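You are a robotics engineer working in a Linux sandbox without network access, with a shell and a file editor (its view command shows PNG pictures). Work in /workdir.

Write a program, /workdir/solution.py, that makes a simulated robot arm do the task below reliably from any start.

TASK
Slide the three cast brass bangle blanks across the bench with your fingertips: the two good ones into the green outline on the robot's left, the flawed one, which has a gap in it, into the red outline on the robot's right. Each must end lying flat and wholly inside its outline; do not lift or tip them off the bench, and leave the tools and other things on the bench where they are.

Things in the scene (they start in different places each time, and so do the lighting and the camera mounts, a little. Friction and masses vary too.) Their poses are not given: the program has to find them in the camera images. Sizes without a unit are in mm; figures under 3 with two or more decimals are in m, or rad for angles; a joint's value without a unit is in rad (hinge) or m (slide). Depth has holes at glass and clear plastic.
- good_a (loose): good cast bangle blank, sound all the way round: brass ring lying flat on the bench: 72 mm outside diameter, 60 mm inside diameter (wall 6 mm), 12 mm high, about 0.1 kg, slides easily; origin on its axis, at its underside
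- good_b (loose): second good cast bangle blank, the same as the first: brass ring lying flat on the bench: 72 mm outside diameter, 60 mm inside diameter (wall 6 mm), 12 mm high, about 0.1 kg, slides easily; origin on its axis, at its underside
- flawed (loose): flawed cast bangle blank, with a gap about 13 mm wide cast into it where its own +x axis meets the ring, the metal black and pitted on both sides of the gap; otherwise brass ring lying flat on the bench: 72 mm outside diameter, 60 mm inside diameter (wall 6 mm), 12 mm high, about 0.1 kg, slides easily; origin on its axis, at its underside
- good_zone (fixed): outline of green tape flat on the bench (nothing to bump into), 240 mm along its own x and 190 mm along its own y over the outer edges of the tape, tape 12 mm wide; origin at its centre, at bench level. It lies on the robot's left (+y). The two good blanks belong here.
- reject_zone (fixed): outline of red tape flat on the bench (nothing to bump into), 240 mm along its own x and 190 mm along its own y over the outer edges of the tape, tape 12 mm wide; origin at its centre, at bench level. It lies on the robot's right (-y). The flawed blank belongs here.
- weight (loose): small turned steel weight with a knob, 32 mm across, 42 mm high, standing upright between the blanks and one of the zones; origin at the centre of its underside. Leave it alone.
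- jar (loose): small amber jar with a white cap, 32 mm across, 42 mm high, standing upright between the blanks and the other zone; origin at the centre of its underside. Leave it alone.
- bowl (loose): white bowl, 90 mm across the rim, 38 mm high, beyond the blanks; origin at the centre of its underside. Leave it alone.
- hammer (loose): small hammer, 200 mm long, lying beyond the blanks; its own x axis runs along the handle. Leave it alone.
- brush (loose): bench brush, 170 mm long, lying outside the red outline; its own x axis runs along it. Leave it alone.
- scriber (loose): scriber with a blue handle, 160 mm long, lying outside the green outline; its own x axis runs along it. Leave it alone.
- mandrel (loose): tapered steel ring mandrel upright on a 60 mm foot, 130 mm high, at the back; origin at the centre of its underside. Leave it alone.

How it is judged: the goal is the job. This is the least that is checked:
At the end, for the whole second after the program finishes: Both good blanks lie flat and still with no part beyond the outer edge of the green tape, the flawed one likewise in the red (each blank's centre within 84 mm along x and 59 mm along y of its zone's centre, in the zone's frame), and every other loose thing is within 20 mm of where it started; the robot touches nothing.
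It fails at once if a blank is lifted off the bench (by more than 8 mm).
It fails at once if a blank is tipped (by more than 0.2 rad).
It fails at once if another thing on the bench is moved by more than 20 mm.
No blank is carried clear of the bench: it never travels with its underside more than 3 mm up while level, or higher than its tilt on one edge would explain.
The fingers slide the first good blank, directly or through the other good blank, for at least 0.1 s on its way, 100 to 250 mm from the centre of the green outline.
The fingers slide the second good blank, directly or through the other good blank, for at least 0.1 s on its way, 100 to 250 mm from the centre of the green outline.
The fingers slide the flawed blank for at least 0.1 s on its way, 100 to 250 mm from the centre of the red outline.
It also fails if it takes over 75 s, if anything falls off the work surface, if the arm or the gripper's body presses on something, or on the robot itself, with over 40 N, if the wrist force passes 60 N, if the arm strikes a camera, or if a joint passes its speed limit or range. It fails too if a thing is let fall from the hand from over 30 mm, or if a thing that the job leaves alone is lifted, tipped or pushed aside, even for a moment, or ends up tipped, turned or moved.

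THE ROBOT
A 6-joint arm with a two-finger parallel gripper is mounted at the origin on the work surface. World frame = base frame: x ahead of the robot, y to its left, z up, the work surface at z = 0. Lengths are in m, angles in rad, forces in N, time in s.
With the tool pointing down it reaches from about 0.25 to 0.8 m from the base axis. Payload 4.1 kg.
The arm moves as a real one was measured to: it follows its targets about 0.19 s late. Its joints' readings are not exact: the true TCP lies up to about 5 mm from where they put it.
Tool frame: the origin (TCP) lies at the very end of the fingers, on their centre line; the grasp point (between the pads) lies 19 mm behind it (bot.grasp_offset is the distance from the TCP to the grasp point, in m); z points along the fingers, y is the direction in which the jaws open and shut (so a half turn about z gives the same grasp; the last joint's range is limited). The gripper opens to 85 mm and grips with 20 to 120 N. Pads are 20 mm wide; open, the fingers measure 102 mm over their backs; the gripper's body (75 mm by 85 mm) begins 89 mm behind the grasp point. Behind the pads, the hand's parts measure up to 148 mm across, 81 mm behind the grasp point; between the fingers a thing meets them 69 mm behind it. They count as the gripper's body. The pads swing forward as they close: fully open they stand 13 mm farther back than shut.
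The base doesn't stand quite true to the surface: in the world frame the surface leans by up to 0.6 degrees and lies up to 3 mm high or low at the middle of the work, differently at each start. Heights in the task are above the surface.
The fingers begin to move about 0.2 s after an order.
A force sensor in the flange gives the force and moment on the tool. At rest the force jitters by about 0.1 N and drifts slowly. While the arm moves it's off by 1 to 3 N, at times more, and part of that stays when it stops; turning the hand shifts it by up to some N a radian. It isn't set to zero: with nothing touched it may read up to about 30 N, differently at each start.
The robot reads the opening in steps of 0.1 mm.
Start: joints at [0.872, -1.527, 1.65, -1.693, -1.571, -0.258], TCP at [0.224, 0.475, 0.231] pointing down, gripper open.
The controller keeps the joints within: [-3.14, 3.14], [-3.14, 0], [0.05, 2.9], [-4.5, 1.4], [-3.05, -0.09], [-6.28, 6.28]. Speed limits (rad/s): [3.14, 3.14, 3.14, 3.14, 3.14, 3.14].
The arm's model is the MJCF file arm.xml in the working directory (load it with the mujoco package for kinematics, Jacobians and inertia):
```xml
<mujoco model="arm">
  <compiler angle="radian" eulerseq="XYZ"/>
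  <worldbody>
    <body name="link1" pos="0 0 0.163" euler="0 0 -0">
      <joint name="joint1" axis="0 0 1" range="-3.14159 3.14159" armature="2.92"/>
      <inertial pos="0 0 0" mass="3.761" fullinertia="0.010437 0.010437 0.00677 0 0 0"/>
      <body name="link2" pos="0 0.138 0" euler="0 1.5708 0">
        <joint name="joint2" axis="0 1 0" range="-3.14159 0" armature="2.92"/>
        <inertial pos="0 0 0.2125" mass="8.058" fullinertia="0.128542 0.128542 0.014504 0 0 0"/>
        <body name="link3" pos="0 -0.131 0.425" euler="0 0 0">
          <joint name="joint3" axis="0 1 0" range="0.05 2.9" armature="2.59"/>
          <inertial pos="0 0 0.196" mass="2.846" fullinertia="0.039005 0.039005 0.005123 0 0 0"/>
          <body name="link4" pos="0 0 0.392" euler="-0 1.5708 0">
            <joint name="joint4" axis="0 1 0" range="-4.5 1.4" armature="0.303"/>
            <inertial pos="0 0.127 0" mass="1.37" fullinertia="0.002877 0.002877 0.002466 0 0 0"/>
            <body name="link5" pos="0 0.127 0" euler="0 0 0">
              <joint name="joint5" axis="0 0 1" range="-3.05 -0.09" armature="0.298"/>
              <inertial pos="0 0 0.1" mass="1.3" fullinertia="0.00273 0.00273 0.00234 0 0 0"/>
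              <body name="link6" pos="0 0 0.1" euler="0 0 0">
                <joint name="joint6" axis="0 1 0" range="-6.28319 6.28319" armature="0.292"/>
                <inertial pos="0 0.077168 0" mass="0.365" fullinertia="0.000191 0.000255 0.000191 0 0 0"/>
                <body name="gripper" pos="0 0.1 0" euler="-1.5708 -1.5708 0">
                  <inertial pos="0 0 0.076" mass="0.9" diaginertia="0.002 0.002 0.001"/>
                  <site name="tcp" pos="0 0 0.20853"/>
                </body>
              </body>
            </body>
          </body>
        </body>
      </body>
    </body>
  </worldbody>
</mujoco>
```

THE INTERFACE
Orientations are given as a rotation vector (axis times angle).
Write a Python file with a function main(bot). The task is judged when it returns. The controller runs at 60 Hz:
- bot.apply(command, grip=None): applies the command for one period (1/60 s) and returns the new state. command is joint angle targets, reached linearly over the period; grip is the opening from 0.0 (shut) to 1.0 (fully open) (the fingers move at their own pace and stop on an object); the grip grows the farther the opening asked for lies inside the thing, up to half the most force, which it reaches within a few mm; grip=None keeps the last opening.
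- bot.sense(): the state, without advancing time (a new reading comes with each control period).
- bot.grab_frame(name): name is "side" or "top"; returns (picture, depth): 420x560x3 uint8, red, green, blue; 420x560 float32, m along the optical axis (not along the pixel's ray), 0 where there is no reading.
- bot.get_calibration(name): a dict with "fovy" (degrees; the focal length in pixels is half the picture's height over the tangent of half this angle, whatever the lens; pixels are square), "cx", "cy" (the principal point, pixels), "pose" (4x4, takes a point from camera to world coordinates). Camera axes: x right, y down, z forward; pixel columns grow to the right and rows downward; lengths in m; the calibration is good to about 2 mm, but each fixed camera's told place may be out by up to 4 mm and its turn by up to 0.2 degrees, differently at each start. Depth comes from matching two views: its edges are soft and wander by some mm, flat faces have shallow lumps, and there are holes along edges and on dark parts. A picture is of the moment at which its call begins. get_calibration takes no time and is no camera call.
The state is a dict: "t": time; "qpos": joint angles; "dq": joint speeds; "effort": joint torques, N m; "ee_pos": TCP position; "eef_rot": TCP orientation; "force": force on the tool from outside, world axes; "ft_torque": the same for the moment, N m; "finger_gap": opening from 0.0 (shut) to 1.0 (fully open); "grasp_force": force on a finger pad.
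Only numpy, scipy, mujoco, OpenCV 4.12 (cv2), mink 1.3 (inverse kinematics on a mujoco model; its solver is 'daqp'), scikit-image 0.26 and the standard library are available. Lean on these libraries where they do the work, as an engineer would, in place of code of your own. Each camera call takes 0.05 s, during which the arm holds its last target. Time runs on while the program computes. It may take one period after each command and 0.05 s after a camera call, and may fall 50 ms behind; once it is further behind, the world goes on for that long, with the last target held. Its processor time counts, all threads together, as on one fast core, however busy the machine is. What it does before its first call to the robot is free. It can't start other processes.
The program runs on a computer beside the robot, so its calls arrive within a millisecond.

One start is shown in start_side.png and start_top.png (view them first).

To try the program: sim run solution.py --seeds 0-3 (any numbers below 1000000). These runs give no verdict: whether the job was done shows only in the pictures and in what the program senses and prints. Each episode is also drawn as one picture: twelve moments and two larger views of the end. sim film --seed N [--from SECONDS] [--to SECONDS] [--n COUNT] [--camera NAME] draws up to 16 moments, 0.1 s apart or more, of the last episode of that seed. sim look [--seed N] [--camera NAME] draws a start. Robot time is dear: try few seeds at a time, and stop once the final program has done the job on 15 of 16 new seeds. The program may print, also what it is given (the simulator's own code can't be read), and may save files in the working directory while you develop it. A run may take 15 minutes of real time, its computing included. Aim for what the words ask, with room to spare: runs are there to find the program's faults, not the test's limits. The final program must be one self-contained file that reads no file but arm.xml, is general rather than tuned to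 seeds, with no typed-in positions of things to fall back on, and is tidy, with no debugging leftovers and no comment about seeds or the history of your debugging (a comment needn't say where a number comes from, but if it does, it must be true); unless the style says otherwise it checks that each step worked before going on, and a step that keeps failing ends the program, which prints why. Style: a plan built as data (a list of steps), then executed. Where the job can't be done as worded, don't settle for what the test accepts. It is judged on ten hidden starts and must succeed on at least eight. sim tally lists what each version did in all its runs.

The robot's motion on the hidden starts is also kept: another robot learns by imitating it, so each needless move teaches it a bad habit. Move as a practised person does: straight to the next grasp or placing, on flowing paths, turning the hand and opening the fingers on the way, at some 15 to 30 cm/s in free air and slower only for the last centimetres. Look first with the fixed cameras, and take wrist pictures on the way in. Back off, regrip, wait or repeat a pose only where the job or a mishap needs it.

View /workdir/start_side.png

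View /workdir/start_top.png

```bash
cd /workdir; ls -la; cat arm.xml; sim --help; nproc
```

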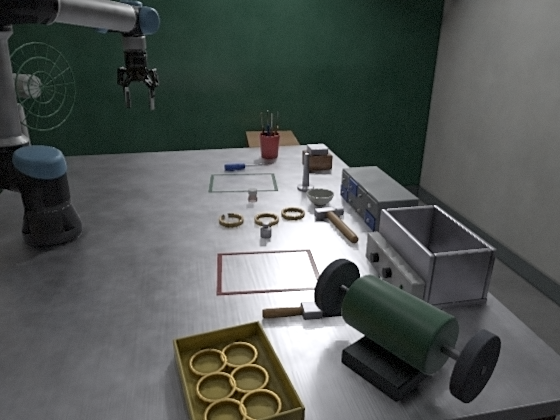

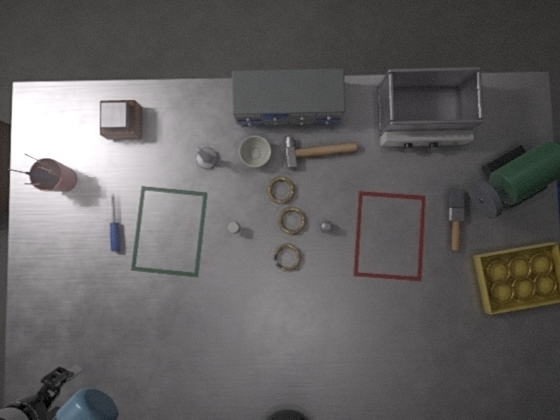

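```text
total 628
drwxr-xr-x  3 agent agent   4096 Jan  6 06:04 .
drwxr-xr-x 23 root  root    4096 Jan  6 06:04 ..
-rw-r--r--  1 agent agent   1909 Jan  1  1970 arm.xml
drwxr-xr-x  2 agent agent   4096 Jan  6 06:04 pics
-rw-r--r--  1 agent agent 324010 Jan  1  1970 start_side.png
-rw-r--r--  1 agent agent 295858 Jan  1  1970 start_top.png
<mujoco model="arm">
  <compiler angle="radian" eulerseq="XYZ"/>
  <worldbody>
    <body name="link1" pos="0 0 0.163" euler="0 0 -0">
      <joint name="joint1" axis="0 0 1" range="-3.14159 3.14159" armature="2.92"/>
      <inertial pos="0 0 0" mass="3.761" fullinertia="0.010437 0.010437 0.00677 0 0 0"/>
      <body name="link2" pos="0 0.138 0" euler="0 1.5708 0">
        <joint name="joint2" axis="0 1 0" range="-3.14159 0" armature="2.92"/>
        <inertial pos="0 0 0.2125" mass="8.058" fullinertia="0.128542 0.128542 0.014504 0 0 0"/>
        <body name="link3" pos="0 -0.131 0.425" euler="0 0 0">
          <joint name="joint3" axis="0 1 0" range="0.05 2.9" armature="2.59"/>
          <inertial pos="0 0 0.196" mass="2.846" fullinertia="0.039005 0.039005 0.005123 0 0 0"/>
          <body name="link4" pos="0 0 0.392" euler="-0 1.5708 0">
            <joint name="joint4" axis="0 1 0" range="-4.5 1.4" armature="0.303"/>
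            <inertial pos="0 0.127 0" mass="1.37" fullinertia="0.002877 0.002877 0.002466 0 0 0"/>
            <body name="link5" pos="0 0.127 0" euler="0 0 0">
              <joint name="joint5" axis="0 0 1" range="-3.05 -0.09" armature="0.298"/>
              <inertial pos="0 0 0.1" mass="1.3" fullinertia="0.00273 0.00273 0.00234 0 0 0"/>
              <body name="link6" pos="0 0 0.1" euler="0 0 0">
                <joint name="joint6" axis="0 1 0" range="-6.28319 6.28319" armature="0.292"/>
                <inertial pos="0 0.077168 0" mass="0.365" fullinertia="0.000191 0.000255 0.000191 0 0 0"/>
                <body name="gripper" pos="0 0.1 0" euler="-1.5708 -1.5708 0">
                  <inertial pos="0 0 0.076" mass="0.9" diaginertia="0.002 0.002 0.001"/>
                  <site name="tcp" pos="0 0 0.20853"/>
                </body>
              </body>
            </body>
          </body>
        </body>
      </body>
    </body>
  </worldbody>
</mujoco>usage: sim [-h] {run,look,film,tally} ...

positional arguments:
  {run,look,film,tally}

options:
  -h, --help            show this help message and exit
4
```

```bash
cd /workdir; sim run --help; sim look --help; sim film --help; mkdir -p data; cat > cap.py <<'E'
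import numpy as np, pickle, time, os
def main(bot):
    d={}
    for n in ('top','side'):
        d[n]=[bot.grab_frame(n) for _ in range(3)]
        d[n+'_cal']=bot.get_calibration(n)
    d['s']=bot.sense()
    print(d['top_cal'],d['side_cal'],d['s'],bot.grasp_offset, [a for a in dir(bot) if a[0]!='_'])
    pickle.dump(d,open('data/%d.pkl'%(time.time()*1000),'wb'))
E
sim run cap.py --seeds 0-5; ls data pics
```

```text
usage: sim run [-h] [--seeds SEEDS] [--film] program

positional arguments:
  program

options:
  -h, --help     show this help message and exit
  --seeds SEEDS
  --film
usage: sim look [-h] [--seed SEED] [--camera CAMERA]

options:
  -h, --help       show this help message and exit
  --seed SEED
  --camera CAMERA
usage: sim film [-h] [--seed SEED] [--from START] [--to STOP] [--n N]
                [--camera CAMERA]

options:
  -h, --help       show this help message and exit
  --seed SEED
  --from START
  --to STOP
  --n N
  --camera CAMERA
seed 0: ran (1.6 s)
  peaks (forces smoothed over 0.04 s; joint_speed as a share of its limit): {'wrist_N': 0.02, 'joint_speed': 0.0}
  printed:
    {'fovy': 52.54353906074996, 'cx': 281.9886808017754, 'cy': 204.29238420357015, 'pose': array([[-0.00592807, -0.99633211,  0.08536496,  0.5496936 ],
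           [-0.99997697,  0.00618849,  0.00278643, -0.01236107],
           [-0.00330449, -0.08534647, -0.99634585,  1.17419339],
           [ 0.        ,  0.        ,  0.        ,  1.        ]])} {'fovy': 49.37192349890878, 'cx': 278.7632287935604, 'cy': 203.8547815368715, 'pose': array([[ 0.9720686 , -0.07955994,  0.2208005 ,  0.35408808],
           [-0.23453703, -0.3640182 ,  0.90137846, -1.22081384],
           [ 0.00866178, -0.92798759, -0.37251041,  0.5399642 ],
           [ 0.        ,  0.        ,  0.        ,  1.        ]])} {'t': 0.3, 'qpos': array([ 0.871896, -1.527096,  1.649604, -1.6932  , -1.5708  , -0.258096]), 'dq': array([-0.00014393,  0.00047783,  0.00026102, -0.00121583, -0.0001544 ,
            0.00082516]), 'effort': array([-2.91583636e-02, -2.51930915e+01, -2.29254313e+01, -2.50702695e+00,
           -8.33360615e-03,  1.38132442e-03]), 'ee_pos': array([0.22399273, 0.47480235, 0.23115472]), 'eef_rot': array([ 2.65333049e+00,  1.68202903e+00, -1.54474156e-04]), 'force': array([  5.51925208,  10.88397625, -18.27968051]), 'ft_torque': array([ 0.26711749, -0.32934434, -0.11523924]), 'grasp_force': 0.0, 'finger_gap': 1.0005386416861828} 0.0188 ['PlanningError', 'apply', 'get_calibration', 'grab_frame', 'grasp_offset', 'sense']
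seed 1: ran (1.6 s)
  peaks (forces smoothed over 0.04 s; joint_speed as a share of its limit): {'wrist_N': 0.02, 'joint_speed': 0.0}
  printed:
    {'fovy': 52.54353906074996, 'cx': 281.9886808017754, 'cy': 204.29238420357015, 'pose': array([[-2.01915214e-02, -9.96023601e-01,  8.67714707e-02,
             5.44354280e-01],
           [-9.99795957e-01,  2.01665053e-02, -1.16497113e-03,
             4.64721071e-03],
           [-5.89538584e-04, -8.67772881e-02, -9.96227562e-01,
             1.19491998e+00],
           [ 0.00000000e+00,  0.00000000e+00,  0.00000000e+00,
             1.00000000e+00]])} {'fovy': 49.37192349890878, 'cx': 278.7632287935604, 'cy': 203.8547815368715, 'pose': array([[ 0.9685094 , -0.12590925,  0.21479387,  0.35814219],
           [-0.2467934 , -0.37147941,  0.8950397 , -1.20294602],
           [-0.03290227, -0.91986407, -0.39085487,  0.56110229],
           [ 0.        ,  0.        ,  0.        ,  1.        ]])} {'t': 0.3, 'qpos': array([ 0.871896, -1.527108,  1.649604, -1.6932  , -1.5708  , -0.258096]), 'dq': array([ 4.65553533e-04, -9.79908717e-05, -3.76225153e-04,  8.72193136e-05,
            9.17461304e-06, -1.90176124e-04]), 'effort': array([-2.45888101e-01, -2.47792803e+01, -2.29805007e+01, -2.51480985e+00,
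           -1.79429603e-02,  7.77846385e-03]), 'ee_pos': array([0.22399221, 0.47480172, 0.23116081]), 'eef_rot': array([ 2.65333355e+00,  1.68203097e+00, -1.36505709e-04]), 'force': array([  1.39279259, -10.55682977,  -4.69073969]), 'ft_torque': array([-0.10949825,  0.04319566, -0.13450676]), 'grasp_force': 0.0, 'finger_gap': 1.0005386416861828} 0.0188 ['PlanningError', 'apply', 'get_calibration', 'grab_frame', 'grasp_offset', 'sense']
seed 2: ran (1.6 s)
  peaks (forces smoothed over 0.04 s; joint_speed as a share of its limit): {'wrist_N': 0.02, 'joint_speed': 0.0}
  printed:
    {'fovy': 52.54353906074996, 'cx': 281.9886808017754, 'cy': 204.29238420357015, 'pose': array([[ 0.01486389, -0.99569743,  0.09146413,  0.54202889],
           [-0.99969669, -0.01659514, -0.01819673,  0.01359962],
           [ 0.0196363 , -0.09116592, -0.9956421 ,  1.19662626],
           [ 0.        ,  0.        ,  0.        ,  1.        ]])} {'fovy': 49.37192349890878, 'cx': 278.7632287935604, 'cy': 203.8547815368715, 'pose': array([[ 0.96914574, -0.08798024,  0.23025204,  0.34821861],
           [-0.24621659, -0.38939623,  0.88755167, -1.20454036],
           [ 0.01157227, -0.9168588 , -0.39904389,  0.57014628],
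           [ 0.        ,  0.        ,  0.        ,  1.        ]])} {'t': 0.3, 'qpos': array([ 0.871896, -1.527096,  1.649604, -1.6932  , -1.5708  , -0.258108]), 'dq': array([ 4.09702335e-05, -2.21457451e-04, -3.99885236e-04,  6.53031663e-04,
            5.51235103e-05,  2.08994375e-05]), 'effort': array([ 2.17813378e-02, -2.52821238e+01, -2.29254084e+01, -2.49438821e+00,
           -8.93392108e-03, -1.68465514e-03]), 'ee_pos': array([0.22399273, 0.47480235, 0.23115472]), 'eef_rot': array([ 2.65332040e+00,  1.68204495e+00, -1.54474486e-04]), 'force': array([ -0.27101216,  -4.13632105, -15.55499997]), 'ft_torque': array([ 0.15455039,  0.20960147, -0.05442086]), 'grasp_force': 0.0, 'finger_gap': 1.0005386416861828} 0.0188 ['PlanningError', 'apply', 'get_calibration', 'grab_frame', 'grasp_offset', 'sense']
seed 3: ran (1.6 s)
  peaks (forces smoothed over 0.04 s; joint_speed as a share of its limit): {'wrist_N': 0.02, 'joint_speed': 0.0}
  printed:
    {'fovy': 52.54353906074996, 'cx': 281.9886808017754, 'cy': 204.29238420357015, 'pose': array([[ 0.02343055, -0.99725708,  0.07020917,  0.54551728],
           [-0.99964798, -0.02249652,  0.01406488,  0.00153579],
           [-0.01244684, -0.070514  , -0.99743313,  1.1953834 ],
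           [ 0.        ,  0.        ,  0.        ,  1.        ]])} {'fovy': 49.37192349890878, 'cx': 278.7632287935604, 'cy': 203.8547815368715, 'pose': array([[ 0.96977542, -0.07384471,  0.23255666,  0.32823636],
           [-0.24326945, -0.36627992,  0.89814197, -1.19740368],
           [ 0.0188578 , -0.92756993, -0.37317342,  0.53491003],
           [ 0.        ,  0.        ,  0.        ,  1.        ]])} {'t': 0.3, 'qpos': array([ 0.871896, -1.527096,  1.649592, -1.6932  , -1.5708  , -0.258096]), 'dq': array([ 0.00068299,  0.00120572,  0.00028258,  0.00010523, -0.00051728,
           -0.00046893]), 'effort': array([ 2.69346379e-01, -2.53787757e+01, -2.29166694e+01, -2.49330633e+00,
            4.53364300e-03, -1.83706168e-02]), 'ee_pos': array([0.22399549, 0.47480562, 0.23116058]), 'eef_rot': array([ 2.65333355e+00,  1.68203097e+00, -1.36505709e-04]), 'force': array([5.11597532, 0.05418296, 0.41728749]), 'ft_torque': array([ 0.00632266, -0.06281011, -0.02748764]), 'grasp_force': 0.0, 'finger_gap': 1.0005386416861828} 0.0188 ['PlanningError', 'apply', 'get_calibration', 'grab_frame', 'grasp_offset', 'sense']
seed 4: ran (1.6 s)
  peaks (forces smoothed over 0.04 s; joint_speed as a share of its limit): {'wrist_N': 0.02, 'joint_speed': 0.0}
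  printed:
    {'fovy': 52.54353906074996, 'cx': 281.9886808017754, 'cy': 204.29238420357015, 'pose': array([[ 0.01326502, -0.99561863,  0.09256119,  0.54216069],
           [-0.99983017, -0.01202263,  0.01396711, -0.00670189],
           [-0.01279308, -0.09273075, -0.99560903,  1.20208153],
           [ 0.        ,  0.        ,  0.        ,  1.        ]])} {'fovy': 49.37192349890878, 'cx': 278.7632287935604, 'cy': 203.8547815368715, 'pose': array([[ 0.97924737, -0.08278523,  0.18498969,  0.37262613],
           [-0.20263798, -0.38406024,  0.90079719, -1.2286889 ],
           [-0.00352552, -0.91958922, -0.39286541,  0.57943956],
           [ 0.        ,  0.        ,  0.        ,  1.        ]])} {'t': 0.3, 'qpos': array([ 0.871896, -1.527096,  1.649604, -1.6932  , -1.5708  , -0.258096]), 'dq': array([ 6.16814944e-04, -2.38686161e-04,  1.26060015e-04,  4.24576691e-04,
            5.81784851e-04,  4.60670687e-05]), 'effort': array([-1.69758677e-01, -2.48168600e+01, -2.29687654e+01, -2.51207770e+00,
           -1.10927670e-02, -5.21402221e-03]), 'ee_pos': array([0.22399273, 0.47480235, 0.23115472]), 'eef_rot': array([ 2.65333049e+00,  1.68202903e+00, -1.54474156e-04]), 'force': array([-12.60070155,  -1.37752466,  -3.85436549]), 'ft_torque': array([ 0.01531535,  0.3909653 , -0.14496148]), 'grasp_force': 0.0, 'finger_gap': 1.0005386416861828} 0.0188 ['PlanningError', 'apply', 'get_calibration', 'grab_frame', 'grasp_offset', 'sense']
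seed 5: ran (1.6 s)
  peaks (forces smoothed over 0.04 s; joint_speed as a share of its limit): {'wrist_N': 0.03, 'joint_speed': 0.0}
  printed:
    {'fovy': 52.54353906074996, 'cx': 281.9886808017754, 'cy': 204.29238420357015, 'pose': array([[-0.0148427 , -0.99668331,  0.08001292,  0.54359275],
           [-0.99985048,  0.0140845 , -0.01003203,  0.00630442],
           [ 0.00887181, -0.08014986, -0.99674334,  1.18478586],
           [ 0.        ,  0.        ,  0.        ,  1.        ]])} {'fovy': 49.37192349890878, 'cx': 278.7632287935604, 'cy': 203.8547815368715, 'pose': array([[ 0.96743674, -0.1163441 ,  0.22478924,  0.33773544],
           [-0.25172597, -0.3494045 ,  0.90252453, -1.21115089],
           [-0.02646104, -0.92972068, -0.36731358,  0.55132839],
           [ 0.        ,  0.        ,  0.        ,  1.        ]])} {'t': 0.3, 'qpos': array([ 0.871896, -1.527108,  1.649604, -1.6932  , -1.5708  , -0.258096]), 'dq': array([-3.90412652e-04, -2.92011286e-05,  7.04649360e-06,  4.09177001e-04,
           -6.57491348e-04,  6.17481142e-04]), 'effort': array([-4.15771374e-02, -2.52815588e+01, -2.29143604e+01, -2.48086690e+00,
           -1.17415544e-02, -4.44878779e-03]), 'ee_pos': array([0.22399221, 0.47480172, 0.23116081]), 'eef_rot': array([ 2.65333355e+00,  1.68203097e+00, -1.36505709e-04]), 'force': array([  2.60331304, -12.77508765,  -2.53517559]), 'ft_torque': array([-0.76131149, -0.25417004,  0.52935305]), 'grasp_force': 0.0, 'finger_gap': 1.0005386416861828} 0.0188 ['PlanningError', 'apply', 'get_calibration', 'grab_frame', 'grasp_offset', 'sense']
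6 run
data:
1799215482471.pkl
1799215482518.pkl
1799215482933.pkl
1799215483446.pkl
1799215488155.pkl
1799215488525.pkl

pics:
```

```bash
cd /workdir; cat > view.py <<'E'
import pickle,glob,numpy as np,cv2
fs=sorted(glob.glob('data/*.pkl'))
T=[];D=[];S=[]
for f in fs:
    d=pickle.load(open(f,'rb'))
    im,dp=d['top'][0]
    T.append(cv2.resize(im[120:320,110:450],None,fx=2.4,fy=2.4,interpolation=cv2.INTER_CUBIC))
    c=d['top_cal'];fl=210/np.tan(np.radians(c['fovy'])/2)
    v,u=np.mgrid[:420,:560]
    P=np.stack([(u-c['cx'])/fl*dp,(v-c['cy'])/fl*dp,dp],-1)@c['pose'][:3,:3].T+c['pose'][:3,3]
    z=P[...,2]
    col=cv2.applyColorMap(np.clip((z+.01)/.06*255,0,255).astype(np.uint8),cv2.COLORMAP_TURBO);col[dp==0]=0
    D.append(cv2.resize(col[120:320,110:450],None,fx=2.4,fy=2.4,interpolation=cv2.INTER_NEAREST))
    print(np.abs(d['top'][0][0].astype(float)-d['top'][1][0]).mean(), np.median(np.abs(d['top'][0][1].astype(float)-d['top'][1][1])))
g=lambda L:np.vstack([np.hstack(L[i:i+2]) for i in range(0,len(L),2)])
cv2.imwrite('t.png',g(T)[...,::-1]);cv2.imwrite('d.png',g(D))
E
python3 view.py
```

View /workdir/t.png

View /workdir/d.png

```text
2.3466028911564627 0.0026949048042297363
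2.5612882653061226 0.002577543258666992
2.4003330498866213 0.002650737762451172
2.3233035714285712 0.002676248550415039
2.3396981292517007 0.0027184486389160156
2.331505102040816 0.002629995346069336
```

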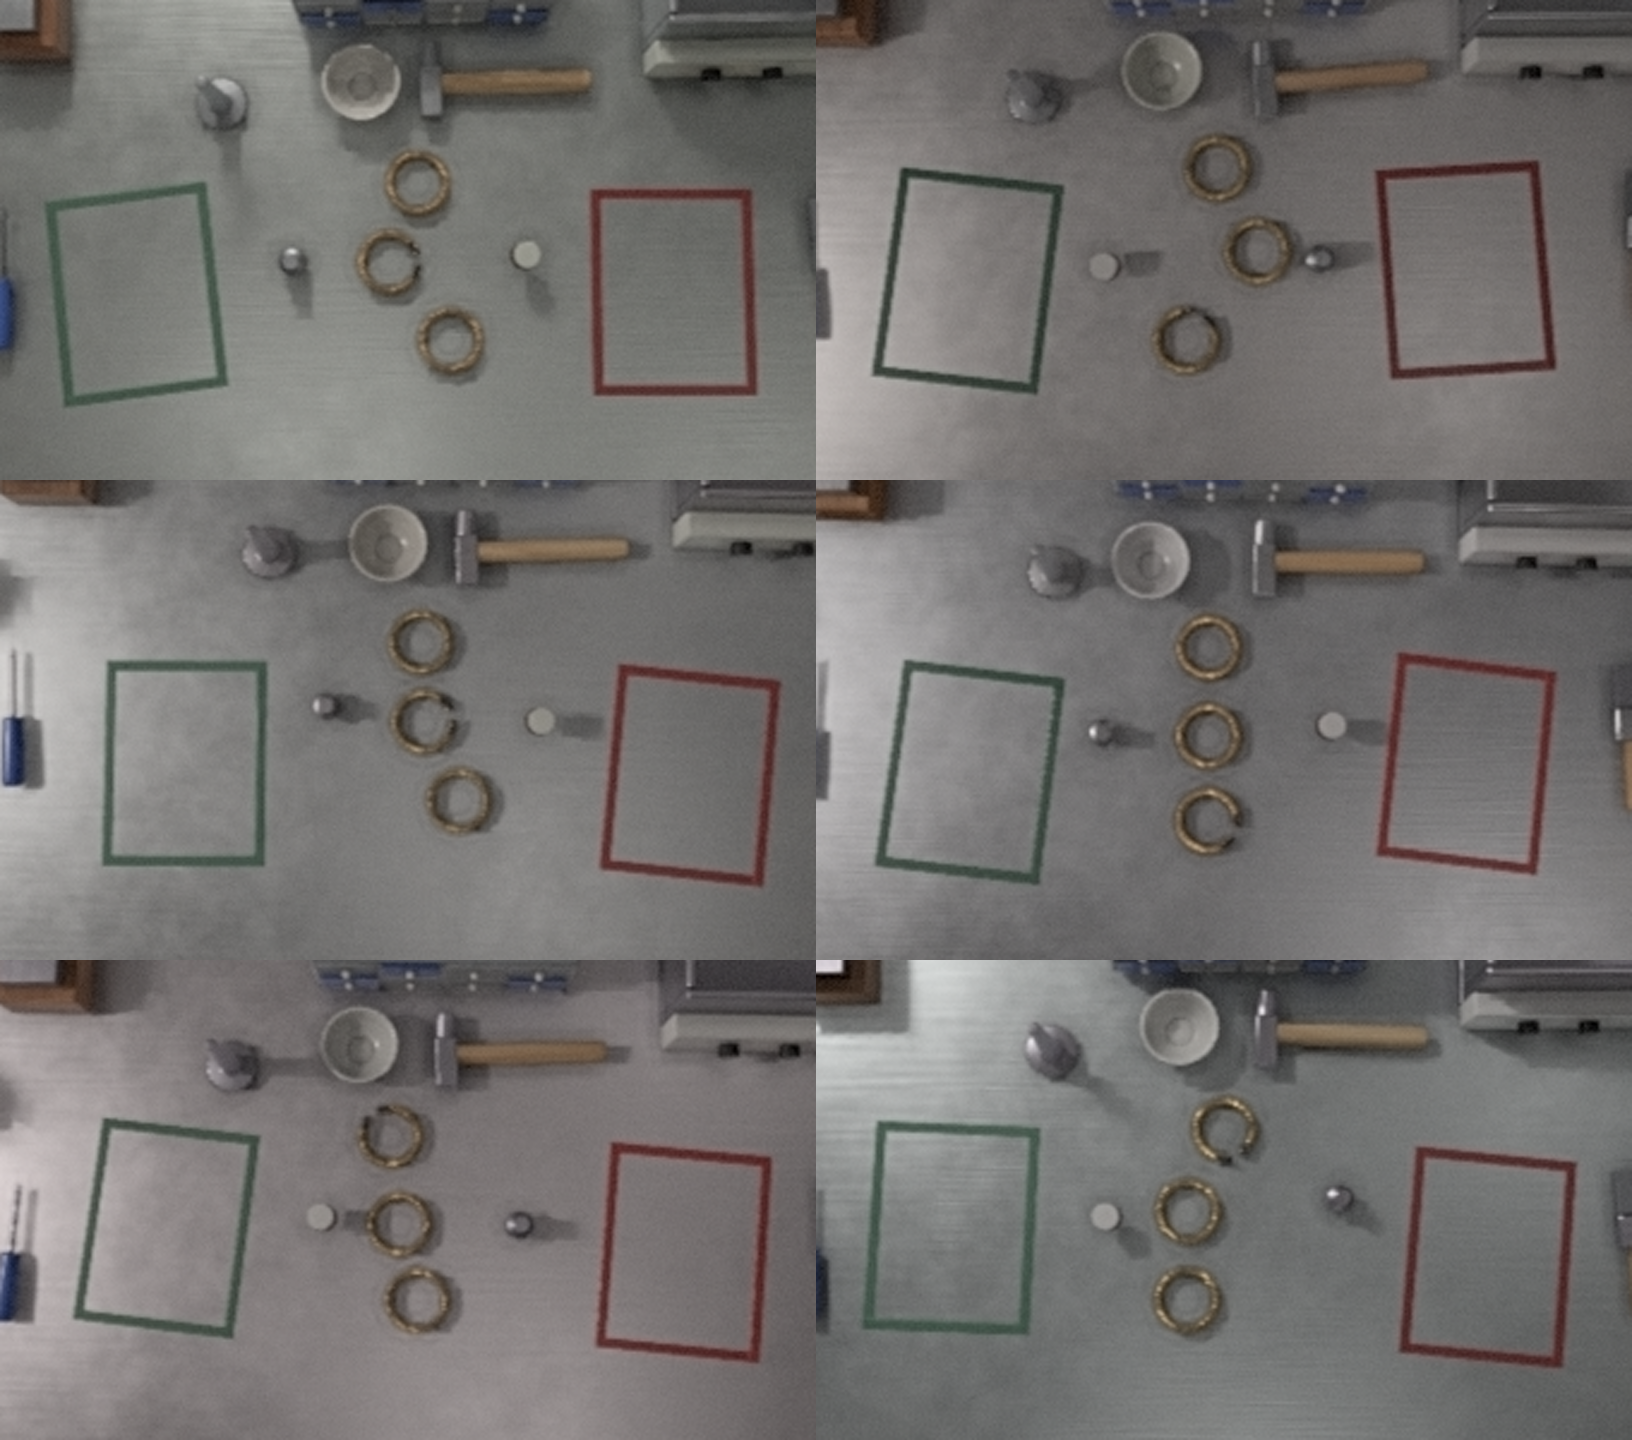

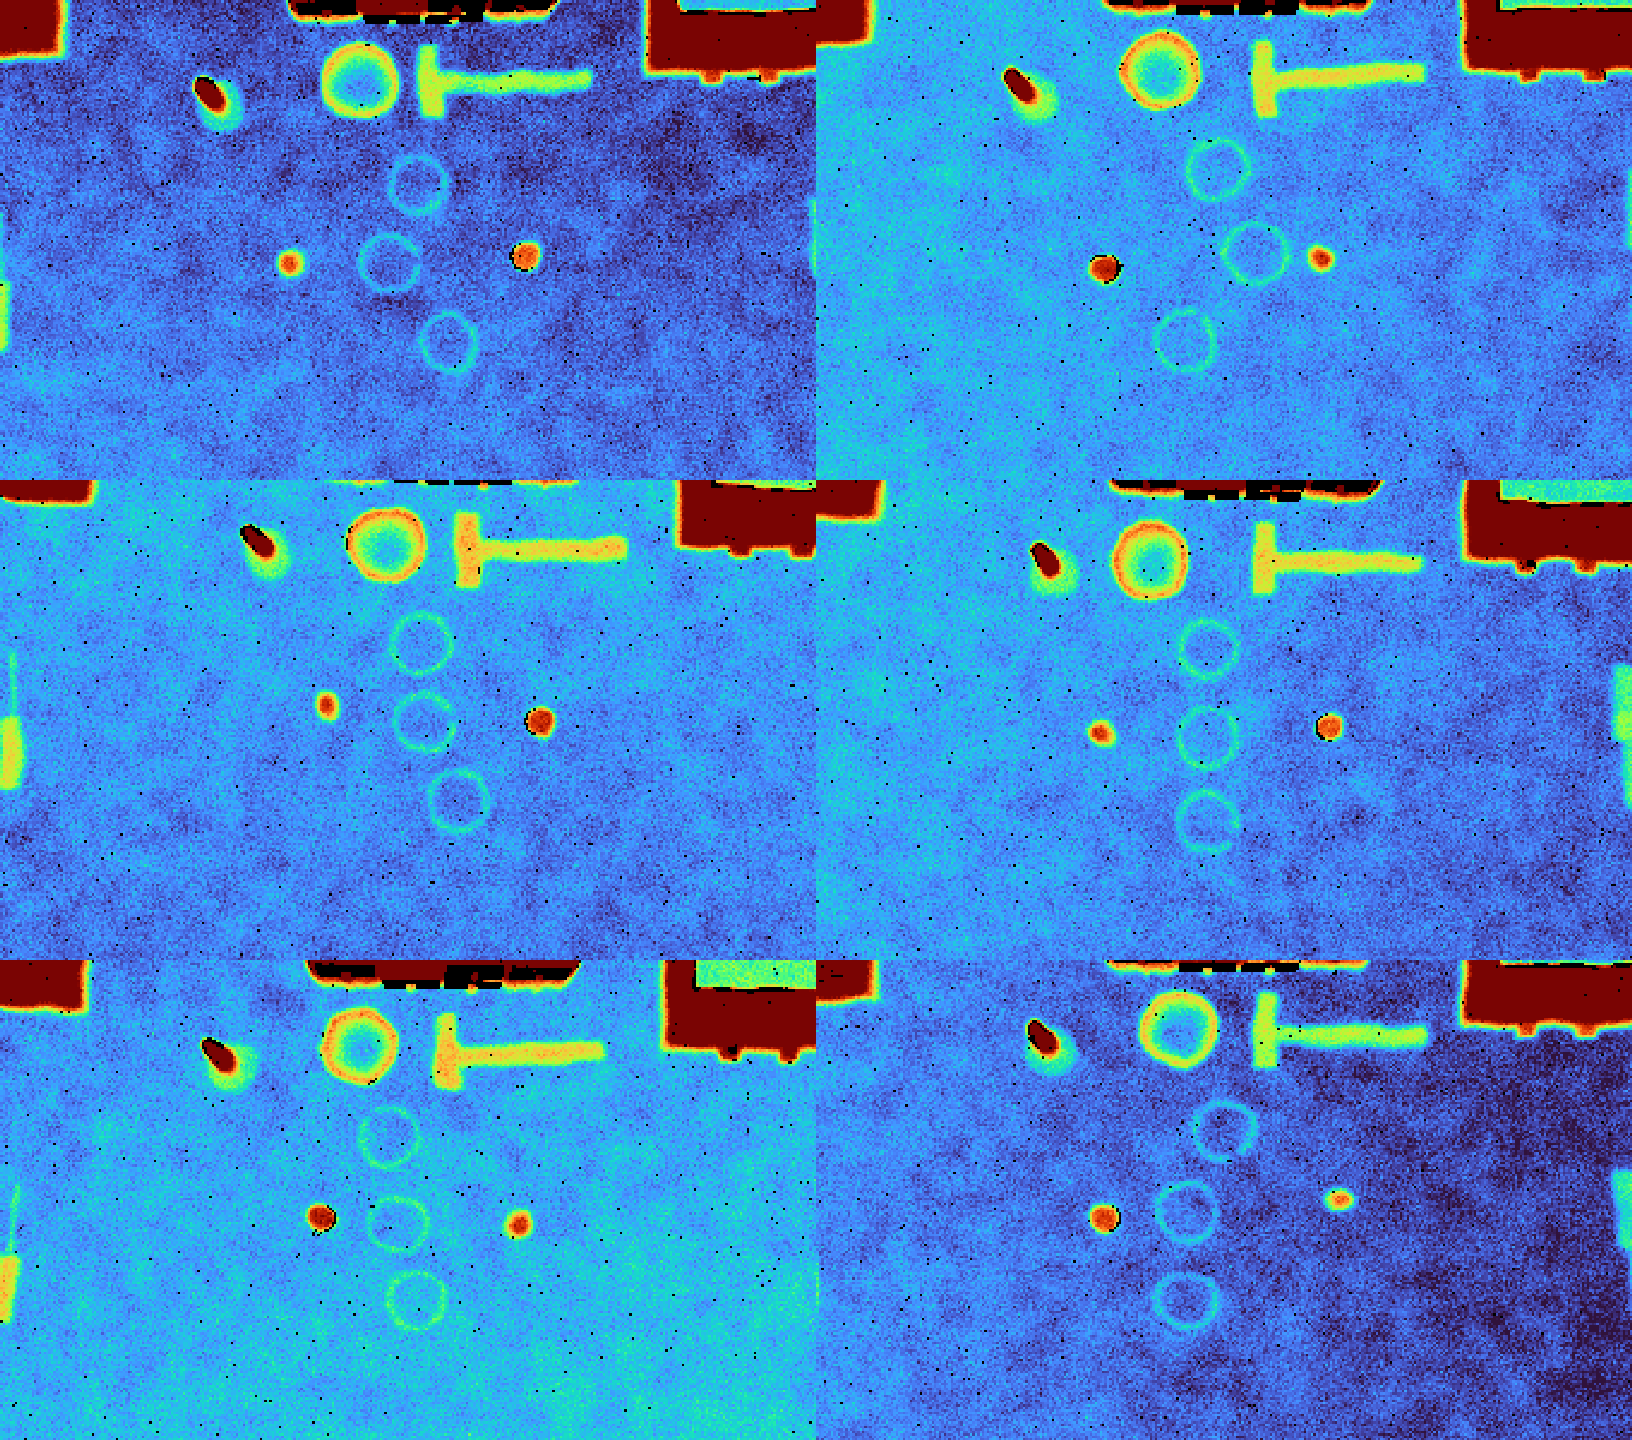

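```bash
cd /workdir; cat > p1.py <<'E'
import pickle,glob,numpy as np,cv2,time
from scipy import ndimage as ni
fs=sorted(glob.glob('data/*.pkl'))
CELL=.002
xs=np.arange(.25,.8,CELL);ys=np.arange(-.65,.65,CELL)
X,Y=np.meshgrid(xs,ys,indexing='ij')
def rect(im,c,Z):
    fl=210/np.tan(np.radians(c['fovy'])/2)
    P=(np.stack([X,Y,Z],-1)-c['pose'][:3,3])@c['pose'][:3,:3]
    return cv2.remap(im,(P[...,0]/P[...,2]*fl+c['cx']).astype('f4'),(P[...,1]/P[...,2]*fl+c['cy']).astype('f4'),cv2.INTER_LINEAR)
rows=[]
for f in fs:
    d=pickle.load(open(f,'rb'))
    out=[]
    for cam in('top','side'):
        im=np.mean([a for a,b in d[cam]],0).astype('f4')
        r=rect(im,d[cam+'_cal'],X*0+.01)
        L=np.log(r+8)
        y=(L[...,0]+L[...,1])/2-L[...,2]; g=L[...,1]-L[...,0]
        y-=np.median(y);g-=np.median(g)
        if cam=='top': out.append(np.clip(np.stack([g*-400+128]*3,-1),0,255))
        out.append(np.clip(np.stack([y*350+40]*3,-1),0,255))
    rows.append(np.hstack([o[::-1,::-1] for o in out]))
cv2.imwrite('t.png',np.vstack(rows).astype('u1'))
E
python3 p1.py
```

View /workdir/t.png

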